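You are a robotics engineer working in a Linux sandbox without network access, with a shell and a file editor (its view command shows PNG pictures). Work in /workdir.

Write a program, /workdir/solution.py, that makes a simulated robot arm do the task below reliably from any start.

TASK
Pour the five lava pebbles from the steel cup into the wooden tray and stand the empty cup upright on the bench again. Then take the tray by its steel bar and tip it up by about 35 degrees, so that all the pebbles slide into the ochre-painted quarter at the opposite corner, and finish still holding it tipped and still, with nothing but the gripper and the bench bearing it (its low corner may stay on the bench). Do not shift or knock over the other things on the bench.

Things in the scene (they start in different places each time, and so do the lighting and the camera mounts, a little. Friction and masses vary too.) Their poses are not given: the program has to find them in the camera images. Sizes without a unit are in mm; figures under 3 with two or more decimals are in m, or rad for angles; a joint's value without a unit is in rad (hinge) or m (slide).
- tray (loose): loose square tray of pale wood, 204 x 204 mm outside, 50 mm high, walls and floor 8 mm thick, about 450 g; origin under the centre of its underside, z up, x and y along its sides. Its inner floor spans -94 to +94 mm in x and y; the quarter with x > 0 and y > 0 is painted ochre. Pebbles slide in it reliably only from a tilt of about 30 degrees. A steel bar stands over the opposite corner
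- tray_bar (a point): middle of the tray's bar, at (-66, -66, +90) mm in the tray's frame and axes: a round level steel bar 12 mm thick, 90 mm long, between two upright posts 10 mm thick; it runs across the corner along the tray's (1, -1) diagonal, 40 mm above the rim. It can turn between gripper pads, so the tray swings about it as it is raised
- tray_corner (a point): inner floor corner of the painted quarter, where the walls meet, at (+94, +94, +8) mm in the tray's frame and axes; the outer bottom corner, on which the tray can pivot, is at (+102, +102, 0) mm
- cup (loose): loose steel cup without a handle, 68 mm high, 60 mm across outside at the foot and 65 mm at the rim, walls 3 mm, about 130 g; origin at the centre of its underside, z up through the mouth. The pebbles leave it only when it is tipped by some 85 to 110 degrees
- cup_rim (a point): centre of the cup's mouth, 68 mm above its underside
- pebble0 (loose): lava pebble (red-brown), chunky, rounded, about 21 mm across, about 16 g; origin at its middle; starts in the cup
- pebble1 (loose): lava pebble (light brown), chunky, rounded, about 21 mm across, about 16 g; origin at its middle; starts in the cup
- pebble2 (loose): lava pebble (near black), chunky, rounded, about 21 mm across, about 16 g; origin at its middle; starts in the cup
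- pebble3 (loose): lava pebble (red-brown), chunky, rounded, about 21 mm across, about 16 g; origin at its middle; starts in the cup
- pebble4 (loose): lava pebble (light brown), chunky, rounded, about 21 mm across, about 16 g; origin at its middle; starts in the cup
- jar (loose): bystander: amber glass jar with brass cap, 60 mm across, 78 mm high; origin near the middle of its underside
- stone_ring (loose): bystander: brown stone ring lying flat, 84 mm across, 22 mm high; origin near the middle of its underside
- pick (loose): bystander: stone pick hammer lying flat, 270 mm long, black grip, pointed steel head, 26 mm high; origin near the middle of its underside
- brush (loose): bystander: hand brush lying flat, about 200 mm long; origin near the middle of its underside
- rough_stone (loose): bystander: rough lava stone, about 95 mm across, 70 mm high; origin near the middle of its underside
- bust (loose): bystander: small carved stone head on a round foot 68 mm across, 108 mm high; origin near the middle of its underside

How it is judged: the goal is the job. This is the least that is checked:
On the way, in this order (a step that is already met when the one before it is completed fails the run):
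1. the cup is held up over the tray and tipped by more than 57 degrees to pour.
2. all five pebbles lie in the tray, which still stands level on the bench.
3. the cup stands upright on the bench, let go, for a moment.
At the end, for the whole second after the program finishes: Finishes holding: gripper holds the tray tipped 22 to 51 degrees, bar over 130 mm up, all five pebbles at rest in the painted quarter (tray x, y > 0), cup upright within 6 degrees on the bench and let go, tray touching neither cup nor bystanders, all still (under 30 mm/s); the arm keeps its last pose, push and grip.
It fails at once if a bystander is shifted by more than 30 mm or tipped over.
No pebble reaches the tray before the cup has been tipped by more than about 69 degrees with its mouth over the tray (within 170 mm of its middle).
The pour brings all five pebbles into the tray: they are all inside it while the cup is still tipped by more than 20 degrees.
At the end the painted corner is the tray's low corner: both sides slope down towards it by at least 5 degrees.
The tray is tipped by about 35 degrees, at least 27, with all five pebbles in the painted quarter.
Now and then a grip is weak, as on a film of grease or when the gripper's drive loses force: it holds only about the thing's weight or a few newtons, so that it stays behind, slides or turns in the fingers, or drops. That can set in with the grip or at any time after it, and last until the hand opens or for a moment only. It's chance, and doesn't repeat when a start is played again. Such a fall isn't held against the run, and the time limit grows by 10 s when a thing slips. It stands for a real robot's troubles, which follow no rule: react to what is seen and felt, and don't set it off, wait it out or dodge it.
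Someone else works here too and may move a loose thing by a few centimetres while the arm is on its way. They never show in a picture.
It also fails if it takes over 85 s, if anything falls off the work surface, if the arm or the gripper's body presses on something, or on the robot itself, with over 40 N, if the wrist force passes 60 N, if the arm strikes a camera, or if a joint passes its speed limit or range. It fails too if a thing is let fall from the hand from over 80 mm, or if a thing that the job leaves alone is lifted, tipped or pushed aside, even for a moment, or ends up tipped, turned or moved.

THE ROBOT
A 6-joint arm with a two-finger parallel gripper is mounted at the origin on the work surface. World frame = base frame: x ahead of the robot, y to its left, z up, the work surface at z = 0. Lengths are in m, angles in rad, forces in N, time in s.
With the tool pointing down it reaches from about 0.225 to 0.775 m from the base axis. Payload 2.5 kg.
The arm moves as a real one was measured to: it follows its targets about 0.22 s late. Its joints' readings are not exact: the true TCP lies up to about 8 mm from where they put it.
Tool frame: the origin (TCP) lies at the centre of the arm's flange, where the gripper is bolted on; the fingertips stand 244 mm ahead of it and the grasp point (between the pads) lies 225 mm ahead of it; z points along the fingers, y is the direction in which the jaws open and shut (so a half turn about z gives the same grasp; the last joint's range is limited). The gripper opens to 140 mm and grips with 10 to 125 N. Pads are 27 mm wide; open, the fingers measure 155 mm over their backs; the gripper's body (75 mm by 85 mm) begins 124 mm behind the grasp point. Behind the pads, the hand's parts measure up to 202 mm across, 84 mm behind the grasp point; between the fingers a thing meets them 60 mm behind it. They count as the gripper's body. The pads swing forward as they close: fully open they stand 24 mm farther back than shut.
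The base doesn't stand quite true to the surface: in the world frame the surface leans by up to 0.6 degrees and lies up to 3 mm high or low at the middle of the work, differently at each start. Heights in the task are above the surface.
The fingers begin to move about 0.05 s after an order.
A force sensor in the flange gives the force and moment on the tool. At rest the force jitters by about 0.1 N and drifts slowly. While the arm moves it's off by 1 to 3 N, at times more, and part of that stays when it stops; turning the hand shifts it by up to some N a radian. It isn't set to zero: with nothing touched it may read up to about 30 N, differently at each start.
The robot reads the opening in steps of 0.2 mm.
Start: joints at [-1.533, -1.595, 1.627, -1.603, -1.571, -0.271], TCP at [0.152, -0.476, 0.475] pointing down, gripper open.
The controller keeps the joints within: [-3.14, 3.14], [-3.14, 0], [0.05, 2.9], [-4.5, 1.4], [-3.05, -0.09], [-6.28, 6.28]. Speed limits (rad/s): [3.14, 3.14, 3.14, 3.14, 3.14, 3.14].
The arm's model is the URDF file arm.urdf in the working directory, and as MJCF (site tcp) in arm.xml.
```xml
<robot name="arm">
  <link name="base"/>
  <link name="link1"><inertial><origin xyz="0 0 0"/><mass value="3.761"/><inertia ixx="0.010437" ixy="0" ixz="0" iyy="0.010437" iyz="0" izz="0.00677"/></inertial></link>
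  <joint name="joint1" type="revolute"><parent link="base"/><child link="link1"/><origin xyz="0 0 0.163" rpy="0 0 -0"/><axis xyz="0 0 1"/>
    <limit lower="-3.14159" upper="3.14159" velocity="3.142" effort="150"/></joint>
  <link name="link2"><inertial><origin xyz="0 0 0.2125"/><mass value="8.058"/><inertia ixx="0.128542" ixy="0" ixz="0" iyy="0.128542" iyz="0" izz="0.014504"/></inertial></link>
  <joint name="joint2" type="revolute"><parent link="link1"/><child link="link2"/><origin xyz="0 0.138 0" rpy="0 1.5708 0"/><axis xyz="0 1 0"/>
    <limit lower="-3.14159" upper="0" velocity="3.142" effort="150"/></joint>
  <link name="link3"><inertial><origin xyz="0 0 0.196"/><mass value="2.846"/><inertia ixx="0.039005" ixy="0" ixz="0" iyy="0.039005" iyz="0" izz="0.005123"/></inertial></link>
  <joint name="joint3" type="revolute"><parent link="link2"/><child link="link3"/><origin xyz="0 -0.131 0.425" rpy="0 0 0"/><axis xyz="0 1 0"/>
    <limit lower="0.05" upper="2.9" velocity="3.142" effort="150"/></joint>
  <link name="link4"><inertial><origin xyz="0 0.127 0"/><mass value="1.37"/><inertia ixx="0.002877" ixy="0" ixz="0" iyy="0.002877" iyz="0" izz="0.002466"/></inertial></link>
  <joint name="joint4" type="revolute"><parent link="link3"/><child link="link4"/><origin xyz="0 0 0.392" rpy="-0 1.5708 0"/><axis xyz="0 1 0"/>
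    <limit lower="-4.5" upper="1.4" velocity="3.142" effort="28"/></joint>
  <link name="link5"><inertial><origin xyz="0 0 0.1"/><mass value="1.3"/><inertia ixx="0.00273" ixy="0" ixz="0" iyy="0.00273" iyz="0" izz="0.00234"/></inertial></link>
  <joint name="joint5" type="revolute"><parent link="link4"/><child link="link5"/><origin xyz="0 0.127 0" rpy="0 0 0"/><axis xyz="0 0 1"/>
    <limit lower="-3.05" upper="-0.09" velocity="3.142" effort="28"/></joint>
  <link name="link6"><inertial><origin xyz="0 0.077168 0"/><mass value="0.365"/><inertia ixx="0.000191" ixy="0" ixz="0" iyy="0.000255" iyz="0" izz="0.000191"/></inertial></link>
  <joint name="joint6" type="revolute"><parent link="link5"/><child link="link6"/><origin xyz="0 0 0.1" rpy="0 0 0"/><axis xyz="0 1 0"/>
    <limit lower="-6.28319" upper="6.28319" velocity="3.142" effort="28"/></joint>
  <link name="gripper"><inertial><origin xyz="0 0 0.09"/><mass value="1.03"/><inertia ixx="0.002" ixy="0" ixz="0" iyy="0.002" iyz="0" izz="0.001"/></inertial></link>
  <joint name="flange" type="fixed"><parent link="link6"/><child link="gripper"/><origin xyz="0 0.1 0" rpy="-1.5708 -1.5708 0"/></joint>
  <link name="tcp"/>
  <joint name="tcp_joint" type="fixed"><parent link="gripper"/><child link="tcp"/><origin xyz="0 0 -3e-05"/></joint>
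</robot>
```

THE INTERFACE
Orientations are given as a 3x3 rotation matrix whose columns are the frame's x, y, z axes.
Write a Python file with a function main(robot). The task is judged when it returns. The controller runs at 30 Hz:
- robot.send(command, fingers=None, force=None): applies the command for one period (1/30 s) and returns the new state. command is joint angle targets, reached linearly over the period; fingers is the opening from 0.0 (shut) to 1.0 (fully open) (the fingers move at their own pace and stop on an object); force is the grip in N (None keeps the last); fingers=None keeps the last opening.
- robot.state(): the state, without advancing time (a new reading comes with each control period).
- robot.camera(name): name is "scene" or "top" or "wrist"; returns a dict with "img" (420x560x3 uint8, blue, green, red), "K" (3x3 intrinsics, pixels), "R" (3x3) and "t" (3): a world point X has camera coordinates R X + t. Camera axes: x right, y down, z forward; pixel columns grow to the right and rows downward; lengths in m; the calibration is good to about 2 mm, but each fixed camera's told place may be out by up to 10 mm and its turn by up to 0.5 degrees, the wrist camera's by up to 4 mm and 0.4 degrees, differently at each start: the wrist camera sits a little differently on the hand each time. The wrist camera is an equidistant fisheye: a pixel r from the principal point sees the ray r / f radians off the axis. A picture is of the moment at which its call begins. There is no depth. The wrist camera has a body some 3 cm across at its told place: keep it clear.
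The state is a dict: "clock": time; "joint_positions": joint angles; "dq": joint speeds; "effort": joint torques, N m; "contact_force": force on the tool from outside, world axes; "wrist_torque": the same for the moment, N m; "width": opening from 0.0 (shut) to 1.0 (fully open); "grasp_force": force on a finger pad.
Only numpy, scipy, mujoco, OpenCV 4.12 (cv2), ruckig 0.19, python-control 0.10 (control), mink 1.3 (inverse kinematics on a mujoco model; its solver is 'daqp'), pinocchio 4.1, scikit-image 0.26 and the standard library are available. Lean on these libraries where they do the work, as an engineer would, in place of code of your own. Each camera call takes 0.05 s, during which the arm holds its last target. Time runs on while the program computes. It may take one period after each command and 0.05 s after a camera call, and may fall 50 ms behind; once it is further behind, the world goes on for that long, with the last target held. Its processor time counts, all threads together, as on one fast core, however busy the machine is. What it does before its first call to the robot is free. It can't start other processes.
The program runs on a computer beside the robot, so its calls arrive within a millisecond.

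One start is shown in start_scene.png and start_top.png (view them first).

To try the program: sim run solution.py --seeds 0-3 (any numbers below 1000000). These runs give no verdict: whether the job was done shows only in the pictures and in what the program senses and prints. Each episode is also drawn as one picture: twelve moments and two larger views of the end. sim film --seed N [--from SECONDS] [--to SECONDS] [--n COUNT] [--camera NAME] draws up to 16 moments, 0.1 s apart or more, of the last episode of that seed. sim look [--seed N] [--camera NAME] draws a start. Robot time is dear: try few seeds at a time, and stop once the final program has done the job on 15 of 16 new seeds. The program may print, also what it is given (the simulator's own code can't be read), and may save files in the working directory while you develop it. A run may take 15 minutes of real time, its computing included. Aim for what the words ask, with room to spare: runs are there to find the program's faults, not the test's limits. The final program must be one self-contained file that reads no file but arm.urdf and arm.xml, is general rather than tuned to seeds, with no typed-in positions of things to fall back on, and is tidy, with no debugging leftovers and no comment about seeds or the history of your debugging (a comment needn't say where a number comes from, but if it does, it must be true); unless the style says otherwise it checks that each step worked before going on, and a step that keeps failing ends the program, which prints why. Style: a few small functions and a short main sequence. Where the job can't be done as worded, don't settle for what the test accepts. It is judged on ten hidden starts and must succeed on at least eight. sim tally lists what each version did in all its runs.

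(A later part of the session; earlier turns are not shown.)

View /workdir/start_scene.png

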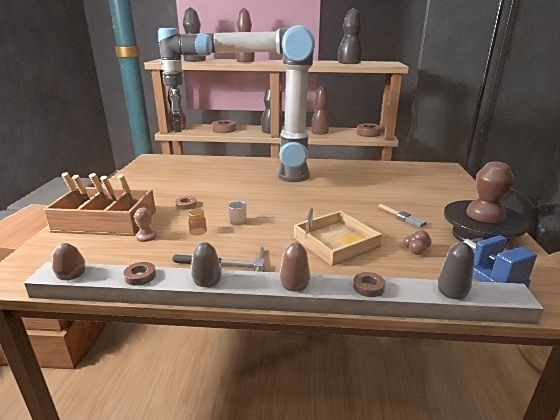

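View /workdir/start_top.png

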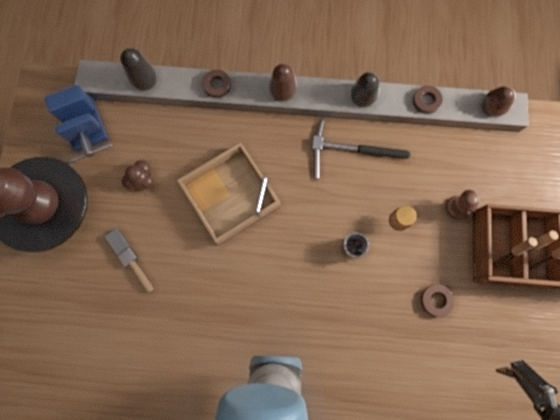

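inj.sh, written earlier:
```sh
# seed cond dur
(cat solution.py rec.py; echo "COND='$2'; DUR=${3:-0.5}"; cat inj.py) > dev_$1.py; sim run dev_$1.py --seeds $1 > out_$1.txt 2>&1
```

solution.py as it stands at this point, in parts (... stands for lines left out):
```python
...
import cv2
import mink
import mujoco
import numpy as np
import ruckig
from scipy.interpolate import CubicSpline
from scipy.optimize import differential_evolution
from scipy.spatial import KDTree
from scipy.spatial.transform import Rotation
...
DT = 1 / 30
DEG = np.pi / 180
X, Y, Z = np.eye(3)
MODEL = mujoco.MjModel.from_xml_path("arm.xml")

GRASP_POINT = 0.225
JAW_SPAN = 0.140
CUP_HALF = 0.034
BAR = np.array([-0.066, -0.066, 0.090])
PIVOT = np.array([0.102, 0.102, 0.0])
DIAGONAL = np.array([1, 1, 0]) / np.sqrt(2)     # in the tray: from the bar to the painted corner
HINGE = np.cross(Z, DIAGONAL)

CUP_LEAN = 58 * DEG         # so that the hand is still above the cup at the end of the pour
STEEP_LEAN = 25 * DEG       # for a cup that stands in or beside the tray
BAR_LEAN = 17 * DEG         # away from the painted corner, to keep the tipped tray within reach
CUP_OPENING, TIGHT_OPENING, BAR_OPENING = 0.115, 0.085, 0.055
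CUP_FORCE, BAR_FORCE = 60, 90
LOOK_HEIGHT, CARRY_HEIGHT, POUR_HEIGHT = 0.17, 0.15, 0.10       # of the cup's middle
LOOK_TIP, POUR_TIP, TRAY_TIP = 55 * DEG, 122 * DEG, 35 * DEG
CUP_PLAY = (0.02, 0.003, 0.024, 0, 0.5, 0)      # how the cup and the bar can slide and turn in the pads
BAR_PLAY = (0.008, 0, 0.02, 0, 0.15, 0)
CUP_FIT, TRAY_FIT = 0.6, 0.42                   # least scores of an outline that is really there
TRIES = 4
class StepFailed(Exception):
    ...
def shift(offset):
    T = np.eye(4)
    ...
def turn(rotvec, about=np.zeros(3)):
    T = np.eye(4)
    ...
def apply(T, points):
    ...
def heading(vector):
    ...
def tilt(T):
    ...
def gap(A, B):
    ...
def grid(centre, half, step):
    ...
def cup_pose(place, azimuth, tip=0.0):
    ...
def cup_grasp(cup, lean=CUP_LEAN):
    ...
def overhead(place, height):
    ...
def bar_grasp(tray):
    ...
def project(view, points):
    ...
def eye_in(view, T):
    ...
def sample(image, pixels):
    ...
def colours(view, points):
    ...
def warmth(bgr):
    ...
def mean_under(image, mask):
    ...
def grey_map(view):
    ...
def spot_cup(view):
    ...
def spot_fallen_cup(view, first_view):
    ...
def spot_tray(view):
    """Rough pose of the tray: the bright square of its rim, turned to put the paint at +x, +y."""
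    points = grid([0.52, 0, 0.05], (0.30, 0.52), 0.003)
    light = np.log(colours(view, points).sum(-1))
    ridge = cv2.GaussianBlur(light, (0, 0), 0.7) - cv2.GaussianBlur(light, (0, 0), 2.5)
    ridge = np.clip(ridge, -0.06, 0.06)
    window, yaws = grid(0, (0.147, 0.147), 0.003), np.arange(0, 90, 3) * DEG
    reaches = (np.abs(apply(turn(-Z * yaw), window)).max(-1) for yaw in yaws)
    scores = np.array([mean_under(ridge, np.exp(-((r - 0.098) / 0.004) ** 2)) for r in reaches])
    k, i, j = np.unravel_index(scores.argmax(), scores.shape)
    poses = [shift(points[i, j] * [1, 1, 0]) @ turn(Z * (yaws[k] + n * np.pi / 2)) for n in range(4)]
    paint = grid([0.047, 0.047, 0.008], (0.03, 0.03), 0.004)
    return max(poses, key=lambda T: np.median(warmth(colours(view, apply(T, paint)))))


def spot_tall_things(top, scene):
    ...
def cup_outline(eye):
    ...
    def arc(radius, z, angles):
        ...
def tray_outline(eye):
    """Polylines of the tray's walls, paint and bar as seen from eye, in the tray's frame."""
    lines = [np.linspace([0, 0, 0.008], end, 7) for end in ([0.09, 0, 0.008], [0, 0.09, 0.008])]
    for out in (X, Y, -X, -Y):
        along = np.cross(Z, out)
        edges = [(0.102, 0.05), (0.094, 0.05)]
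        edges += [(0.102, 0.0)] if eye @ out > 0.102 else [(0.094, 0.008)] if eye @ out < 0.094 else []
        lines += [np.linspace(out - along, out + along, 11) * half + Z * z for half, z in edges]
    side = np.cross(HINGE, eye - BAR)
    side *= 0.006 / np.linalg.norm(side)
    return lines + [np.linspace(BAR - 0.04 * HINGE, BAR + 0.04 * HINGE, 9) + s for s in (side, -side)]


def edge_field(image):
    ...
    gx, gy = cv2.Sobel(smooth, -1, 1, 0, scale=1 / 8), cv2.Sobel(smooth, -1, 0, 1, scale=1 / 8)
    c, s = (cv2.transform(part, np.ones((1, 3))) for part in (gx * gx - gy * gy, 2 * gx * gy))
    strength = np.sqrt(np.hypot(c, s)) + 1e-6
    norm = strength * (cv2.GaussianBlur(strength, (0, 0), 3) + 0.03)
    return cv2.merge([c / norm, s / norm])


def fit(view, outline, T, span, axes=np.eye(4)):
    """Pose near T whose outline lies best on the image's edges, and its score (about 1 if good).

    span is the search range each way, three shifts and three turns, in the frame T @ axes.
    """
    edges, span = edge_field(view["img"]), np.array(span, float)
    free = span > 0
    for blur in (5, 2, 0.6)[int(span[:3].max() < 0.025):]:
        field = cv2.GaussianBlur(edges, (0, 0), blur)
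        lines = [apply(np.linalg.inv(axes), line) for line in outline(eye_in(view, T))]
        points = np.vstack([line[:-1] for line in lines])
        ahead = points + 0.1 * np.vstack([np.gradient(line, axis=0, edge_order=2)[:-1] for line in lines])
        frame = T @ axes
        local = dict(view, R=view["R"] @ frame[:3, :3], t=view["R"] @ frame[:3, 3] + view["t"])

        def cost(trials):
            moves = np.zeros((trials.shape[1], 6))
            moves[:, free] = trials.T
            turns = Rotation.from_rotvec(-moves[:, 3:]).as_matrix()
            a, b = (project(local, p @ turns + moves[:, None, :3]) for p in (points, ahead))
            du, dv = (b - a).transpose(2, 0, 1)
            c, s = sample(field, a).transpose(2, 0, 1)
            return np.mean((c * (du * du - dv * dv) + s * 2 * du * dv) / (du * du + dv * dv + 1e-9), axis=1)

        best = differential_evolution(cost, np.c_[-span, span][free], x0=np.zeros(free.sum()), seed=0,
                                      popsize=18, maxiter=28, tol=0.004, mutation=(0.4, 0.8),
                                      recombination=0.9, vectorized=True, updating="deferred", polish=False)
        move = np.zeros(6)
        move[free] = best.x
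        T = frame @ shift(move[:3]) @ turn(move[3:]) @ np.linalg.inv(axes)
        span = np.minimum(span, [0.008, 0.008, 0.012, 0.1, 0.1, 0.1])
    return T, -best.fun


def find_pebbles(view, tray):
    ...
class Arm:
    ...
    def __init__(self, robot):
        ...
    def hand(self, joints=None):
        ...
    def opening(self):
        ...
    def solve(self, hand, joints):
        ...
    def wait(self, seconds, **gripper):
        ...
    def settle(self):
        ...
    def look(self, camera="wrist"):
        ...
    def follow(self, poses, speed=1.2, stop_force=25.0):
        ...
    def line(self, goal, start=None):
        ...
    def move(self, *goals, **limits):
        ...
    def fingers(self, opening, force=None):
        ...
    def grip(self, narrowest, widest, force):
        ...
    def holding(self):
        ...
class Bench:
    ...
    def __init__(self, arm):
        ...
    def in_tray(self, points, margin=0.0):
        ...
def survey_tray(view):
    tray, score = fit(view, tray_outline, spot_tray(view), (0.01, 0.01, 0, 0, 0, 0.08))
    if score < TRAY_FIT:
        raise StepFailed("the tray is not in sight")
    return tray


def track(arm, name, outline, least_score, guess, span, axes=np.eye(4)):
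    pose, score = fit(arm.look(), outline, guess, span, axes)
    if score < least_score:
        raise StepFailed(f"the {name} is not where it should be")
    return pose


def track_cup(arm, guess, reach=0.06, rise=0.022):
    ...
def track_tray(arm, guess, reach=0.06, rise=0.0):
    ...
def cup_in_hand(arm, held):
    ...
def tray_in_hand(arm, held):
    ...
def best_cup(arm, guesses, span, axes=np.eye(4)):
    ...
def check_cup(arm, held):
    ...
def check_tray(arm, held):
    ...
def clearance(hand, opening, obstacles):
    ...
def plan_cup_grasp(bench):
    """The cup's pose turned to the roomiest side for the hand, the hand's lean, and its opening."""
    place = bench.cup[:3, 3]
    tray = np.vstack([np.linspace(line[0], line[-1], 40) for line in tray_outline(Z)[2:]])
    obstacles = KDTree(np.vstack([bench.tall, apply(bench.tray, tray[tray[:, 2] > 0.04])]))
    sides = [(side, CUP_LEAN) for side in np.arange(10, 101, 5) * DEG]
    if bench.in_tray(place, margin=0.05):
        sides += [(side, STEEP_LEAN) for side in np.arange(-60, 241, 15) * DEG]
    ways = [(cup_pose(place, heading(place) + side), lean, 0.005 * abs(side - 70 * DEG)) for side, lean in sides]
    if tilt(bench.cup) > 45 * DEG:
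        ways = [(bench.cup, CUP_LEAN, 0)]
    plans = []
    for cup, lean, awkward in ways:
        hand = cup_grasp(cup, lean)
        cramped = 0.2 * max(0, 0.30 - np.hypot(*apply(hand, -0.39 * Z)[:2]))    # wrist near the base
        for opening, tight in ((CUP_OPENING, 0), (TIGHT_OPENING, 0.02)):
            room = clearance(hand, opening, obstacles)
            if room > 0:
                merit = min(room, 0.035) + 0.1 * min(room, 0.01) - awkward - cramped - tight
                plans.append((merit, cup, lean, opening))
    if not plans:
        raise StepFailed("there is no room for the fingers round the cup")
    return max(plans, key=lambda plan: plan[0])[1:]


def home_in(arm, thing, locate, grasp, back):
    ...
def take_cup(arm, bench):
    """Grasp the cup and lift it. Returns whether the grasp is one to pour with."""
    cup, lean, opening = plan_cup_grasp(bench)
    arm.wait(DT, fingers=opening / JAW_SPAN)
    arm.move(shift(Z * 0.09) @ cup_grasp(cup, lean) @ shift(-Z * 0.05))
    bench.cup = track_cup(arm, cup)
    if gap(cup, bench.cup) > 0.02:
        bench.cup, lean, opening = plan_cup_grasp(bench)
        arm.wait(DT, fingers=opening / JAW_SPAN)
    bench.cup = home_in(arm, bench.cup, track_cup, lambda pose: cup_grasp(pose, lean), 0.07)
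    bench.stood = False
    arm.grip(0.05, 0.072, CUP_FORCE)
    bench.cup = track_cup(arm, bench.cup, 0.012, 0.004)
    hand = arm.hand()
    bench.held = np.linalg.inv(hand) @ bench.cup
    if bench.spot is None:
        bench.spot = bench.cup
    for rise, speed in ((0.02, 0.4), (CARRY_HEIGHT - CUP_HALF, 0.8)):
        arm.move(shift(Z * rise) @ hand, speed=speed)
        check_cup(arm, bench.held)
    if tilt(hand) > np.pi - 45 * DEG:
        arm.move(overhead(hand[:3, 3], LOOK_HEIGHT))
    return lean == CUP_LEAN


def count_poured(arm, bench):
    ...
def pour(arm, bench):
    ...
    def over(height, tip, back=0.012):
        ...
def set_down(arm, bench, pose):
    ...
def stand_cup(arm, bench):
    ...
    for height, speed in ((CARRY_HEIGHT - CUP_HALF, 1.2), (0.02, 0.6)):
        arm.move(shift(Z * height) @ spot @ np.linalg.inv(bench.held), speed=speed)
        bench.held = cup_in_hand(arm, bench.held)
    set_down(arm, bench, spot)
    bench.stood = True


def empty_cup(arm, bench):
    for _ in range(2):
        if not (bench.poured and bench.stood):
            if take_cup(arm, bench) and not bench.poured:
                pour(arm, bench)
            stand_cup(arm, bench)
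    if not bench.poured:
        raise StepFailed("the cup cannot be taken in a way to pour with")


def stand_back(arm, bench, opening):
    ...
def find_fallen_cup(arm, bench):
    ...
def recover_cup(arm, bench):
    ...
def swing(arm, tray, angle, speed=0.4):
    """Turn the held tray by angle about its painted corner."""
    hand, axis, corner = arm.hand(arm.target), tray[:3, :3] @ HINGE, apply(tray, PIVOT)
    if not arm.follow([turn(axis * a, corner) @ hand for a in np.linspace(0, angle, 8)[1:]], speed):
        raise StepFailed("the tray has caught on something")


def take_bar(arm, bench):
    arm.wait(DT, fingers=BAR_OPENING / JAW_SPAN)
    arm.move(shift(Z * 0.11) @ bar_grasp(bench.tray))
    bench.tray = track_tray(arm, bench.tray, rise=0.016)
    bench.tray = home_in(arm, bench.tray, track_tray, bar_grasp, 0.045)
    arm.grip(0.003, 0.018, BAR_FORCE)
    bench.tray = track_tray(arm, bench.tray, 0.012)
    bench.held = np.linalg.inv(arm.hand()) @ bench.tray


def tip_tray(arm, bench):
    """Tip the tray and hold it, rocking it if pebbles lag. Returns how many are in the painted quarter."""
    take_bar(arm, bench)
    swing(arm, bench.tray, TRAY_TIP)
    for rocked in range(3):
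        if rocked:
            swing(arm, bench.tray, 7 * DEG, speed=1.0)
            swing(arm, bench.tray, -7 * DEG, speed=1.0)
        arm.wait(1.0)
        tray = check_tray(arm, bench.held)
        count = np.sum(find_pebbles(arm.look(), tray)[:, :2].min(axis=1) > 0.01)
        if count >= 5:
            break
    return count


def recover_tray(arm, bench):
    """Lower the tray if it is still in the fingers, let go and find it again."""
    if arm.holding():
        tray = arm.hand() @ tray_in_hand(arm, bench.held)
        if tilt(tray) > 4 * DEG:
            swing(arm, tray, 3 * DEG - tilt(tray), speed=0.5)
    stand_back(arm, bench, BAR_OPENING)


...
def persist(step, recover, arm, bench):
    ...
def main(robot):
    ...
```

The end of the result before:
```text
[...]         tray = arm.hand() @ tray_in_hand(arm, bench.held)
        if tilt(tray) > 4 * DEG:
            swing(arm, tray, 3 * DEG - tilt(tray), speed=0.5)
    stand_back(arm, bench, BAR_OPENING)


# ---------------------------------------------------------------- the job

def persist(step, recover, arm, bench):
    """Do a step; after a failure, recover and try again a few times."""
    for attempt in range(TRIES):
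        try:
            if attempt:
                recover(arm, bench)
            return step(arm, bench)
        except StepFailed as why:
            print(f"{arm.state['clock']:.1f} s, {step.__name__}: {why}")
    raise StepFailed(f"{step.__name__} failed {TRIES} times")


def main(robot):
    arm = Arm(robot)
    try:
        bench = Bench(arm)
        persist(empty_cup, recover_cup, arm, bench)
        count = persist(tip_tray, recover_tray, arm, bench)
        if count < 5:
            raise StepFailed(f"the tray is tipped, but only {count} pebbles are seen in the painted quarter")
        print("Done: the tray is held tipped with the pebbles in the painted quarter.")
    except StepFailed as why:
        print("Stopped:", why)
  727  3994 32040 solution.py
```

```bash
cd /workdir; python3 - <<'E'
s=open('solution.py').read()
def rep(a,b):
    global s
    assert s.count(a)==1,a
    s=s.replace(a,b)
rep("    bench.stood = False\n    arm.grip","    bench.stood, bench.held = False, np.linalg.inv(arm.hand()) @ bench.cup\n    arm.grip")
rep("    arm.grip(0.003","    bench.held = np.linalg.inv(arm.hand()) @ bench.tray\n    arm.grip(0.003")
rep('''                merit = min(room, 0.035) + 0.1 * min(room, 0.01) - awkward - cramped - tight
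                plans.append((merit, cup, lean, opening))''','''                plans.append((min(room, 0.035) - awkward - cramped - tight, cup, lean, opening))''')
rep('''def empty_cup(arm, bench):
''','''def empty_cup(arm, bench):
    """Pour and stand the cup down. A cup that can only be taken steeply is first stood on its spot."""
''')
rep('''span, axes=np.eye(4)):
    pose, score''','''span, axes=np.eye(4)):
    """Refine a pose with the wrist camera."""
    pose, score''')
open('solution.py','w').write(s)
E
cat > ends.py <<'E'
import sys,re,cv2,numpy as np
ims=[]
for seed,f in re.findall(r'seed (\d+) drawn, picture: (\S+)',open(sys.argv[1]).read()):
    im=cv2.imread(f)[675:]; ims.append(cv2.putText(cv2.resize(im,None,fx=.85,fy=.85,interpolation=cv2.INTER_AREA),seed,(5,45),0,.8,(0,255,0),2))
cv2.imwrite('pics/ends.png',np.vstack([np.hstack(ims[i:i+2]) for i in range(0,len(ims),2)]))
E
sim run solution.py --seeds 100-107 > a.txt; sed 's/(forces.*limit)//' a.txt | grep -v -E 'drawn|printed'; python3 ends.py a.txt
```

View /workdir/pics/ends.png

```text
seed 100: ran (36.99 s, 0.12 s of it while the program computed)
  peaks : {'wrist_N': 8.78, 'joint_speed': 0.39}
    Done: the tray is held tipped with the pebbles in the painted quarter.
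seed 101: ran (38.98 s, 0.14 s of it while the program computed)
  peaks : {'wrist_N': 13.85, 'joint_speed': 0.38}
    Done: the tray is held tipped with the pebbles in the painted quarter.
seed 102: ran (37.94 s, 0.14 s of it while the program computed)
  peaks : {'wrist_N': 4.76, 'joint_speed': 0.38}; upsets: ['tray was moved 26 mm at 9.9 s']
    Done: the tray is held tipped with the pebbles in the painted quarter.
seed 103: ran (36.18 s, 0.15 s of it while the program computed)
  peaks : {'wrist_N': 10.64, 'joint_speed': 0.38}; upsets: ['tray was moved 18 mm at 9.5 s']
    Done: the tray is held tipped with the pebbles in the painted quarter.
seed 104: ran (37.88 s, 0.12 s of it while the program computed)
  peaks : {'wrist_N': 8.31, 'joint_speed': 0.38}
    Done: the tray is held tipped with the pebbles in the painted quarter.
seed 105: ran (39.99 s, 0.12 s of it while the program computed)
  peaks : {'wrist_N': 9.12, 'joint_speed': 0.38}; upsets: ['tray was moved 29 mm at 9.6 s']
    Done: the tray is held tipped with the pebbles in the painted quarter.
seed 106: ran (37.28 s, 0.12 s of it while the program computed)
  peaks : {'wrist_N': 5.51, 'joint_speed': 0.38}
    Done: the tray is held tipped with the pebbles in the painted quarter.
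seed 107: ran (37.87 s, 0.13 s of it while the program computed)
  peaks : {'wrist_N': 5.7, 'joint_speed': 0.39}
    Done: the tray is held tipped with the pebbles in the painted quarter.
8 run
```

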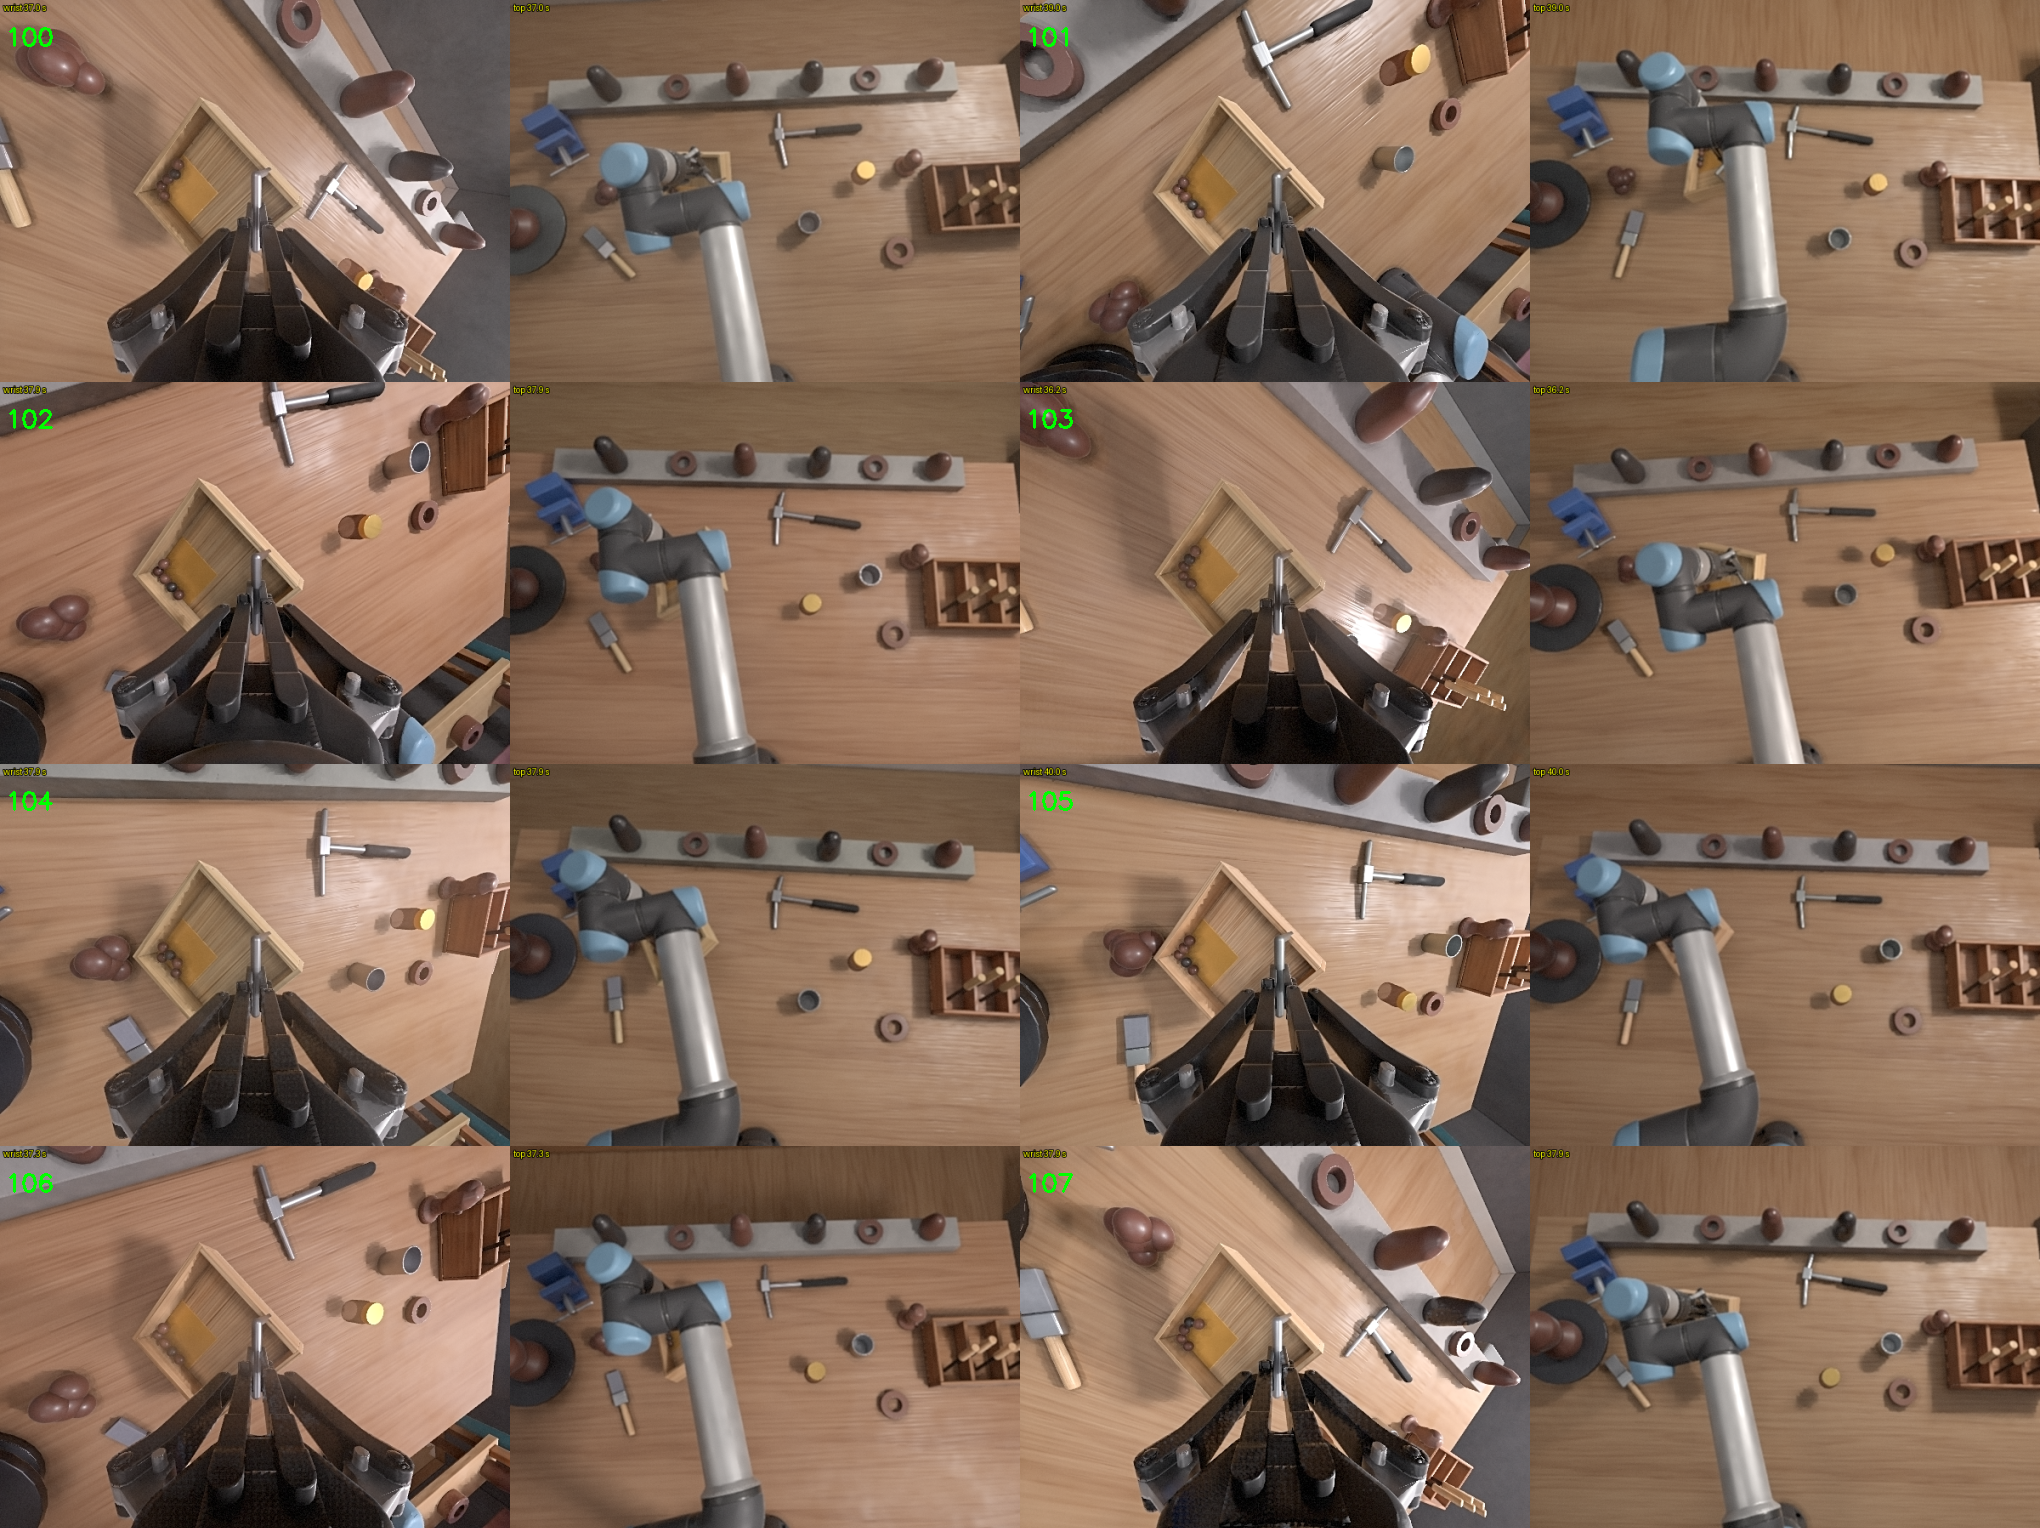

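```bash
cd /workdir; sim film --seed 105 --from 33 --to 40 --n 4 --camera scene;  sim film --seed 105 --from 32 --to 40 --n 4 --camera wrist
```

```text
picture: /workdir/pics/part_1_105.png
picture: /workdir/pics/part_2_105.png
```

View /workdir/pics/part_1_105.png

View /workdir/pics/part_2_105.png

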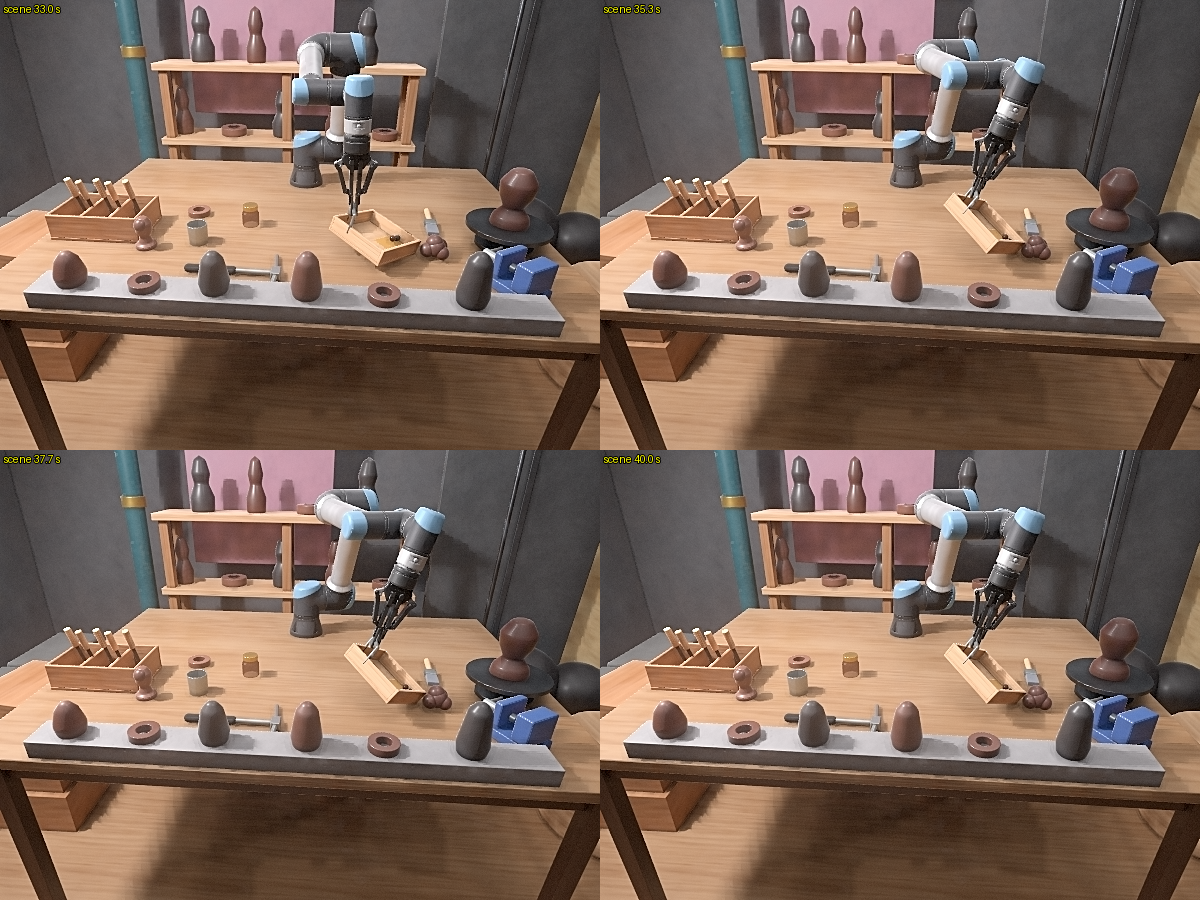

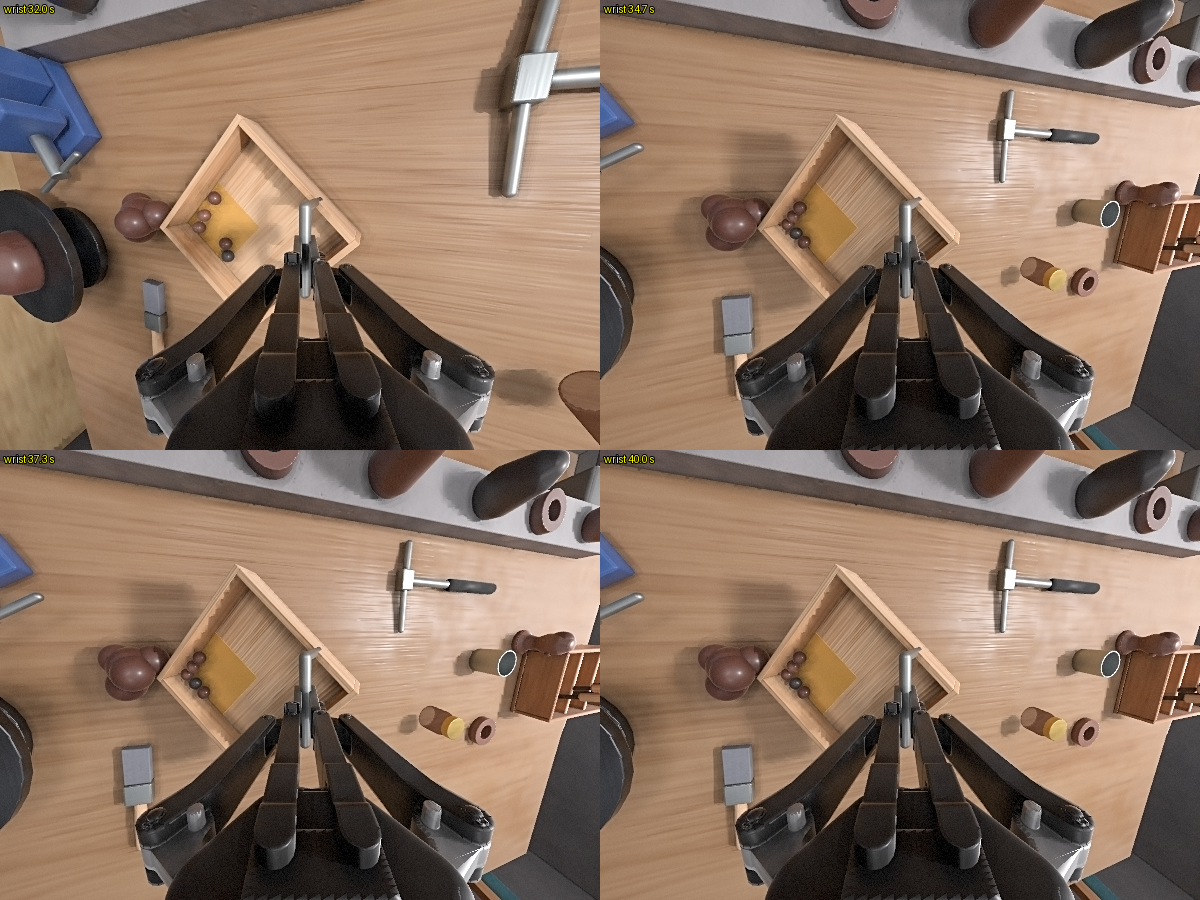

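```bash
cd /workdir; python3 - <<'E'
s=open('solution.py').read()
i=s.index('def swing'); j=s.index('def take_bar')
s=s[:i]+'''def swing(arm, held, angle, speed=0.4):
    """Turn the held tray about its painted corner, drawn back so that its rim leans out over nothing."""
    hand = arm.hand(arm.target)
    tray = hand @ held
    axis, corner, start = tray[:3, :3] @ HINGE, apply(tray, PIVOT), tilt(tray)
    poses = [shift(np.cross(Z, axis) * RIM * (np.sin(start + a) - np.sin(start))) @ turn(axis * a, corner) @ hand
             for a in np.linspace(0, angle, 8)[1:]]
    if not arm.follow(poses, speed):
        raise StepFailed("the tray has caught on something")


'''+s[j:]
s=s.replace("swing(arm, bench.tray,","swing(arm, bench.held,")
a='''        tray = arm.hand() @ tray_in_hand(arm, bench.held)
        if tilt(tray) > 4 * DEG:
            swing(arm, tray, 3 * DEG - tilt(tray), speed=0.5)
'''
assert a in s
s=s.replace(a,'''        held = tray_in_hand(arm, bench.held)
        angle = tilt(arm.hand() @ held)
        if angle > 4 * DEG:
            swing(arm, held, 3 * DEG - angle, speed=0.5)
''')
s=s.replace("CUP_HALF = 0.034\n","CUP_HALF = 0.034\nRIM = 0.050\n")
s=s.replace("grid([0.52, 0, 0.05],","grid([0.52, 0, RIM],").replace("edges = [(0.102, 0.05), (0.094, 0.05)]","edges = [(0.102, RIM), (0.094, RIM)]")
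s=s.replace("drawn back so that its rim leans out over nothing.","drawing it back as far as its rim leans out.")
open('solution.py','w').write(s)
E
sh inj.sh 105 'bar and z>0.16' 0 & sh inj.sh 26 'cup and peak>100 and y<-0.02' 0.3 & wait; cat out_105.txt out_26.txt | sed 's/(forces.*limit)//'; cat out_105.txt out_26.txt > b.txt; python3 ends.py b.txt
```

View /workdir/pics/ends.png

```text
seed 105: ran (50.28 s, 0.18 s of it while the program computed)
  peaks : {'wrist_N': 9.33, 'joint_speed': 0.5}; upsets: ['tray was moved 29 mm at 9.5 s']
  printed:
    INJECT 33.1 [0.603 0.166 0.162] 58
    35.1 s, tip_tray: the grip on the bar has given way
    Done: the tray is held tipped with the pebbles in the painted quarter.
    data/r_20227609.pkl
seed 105 drawn, picture: /workdir/pics/film_46_105.png
1 run
seed 26: ran (51.88 s, 0.89 s of it while the program computed)
  peaks : {'wrist_N': 6.43, 'joint_speed': 0.42}
  printed:
    INJECT 19.8 [ 0.553 -0.023  0.142] 0
    20.9 s, empty_cup: the thing has dropped from the fingers
    Done: the tray is held tipped with the pebbles in the painted quarter.
    data/r_20210965.pkl
seed 26 drawn, picture: /workdir/pics/film_47_26.png
1 run
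```

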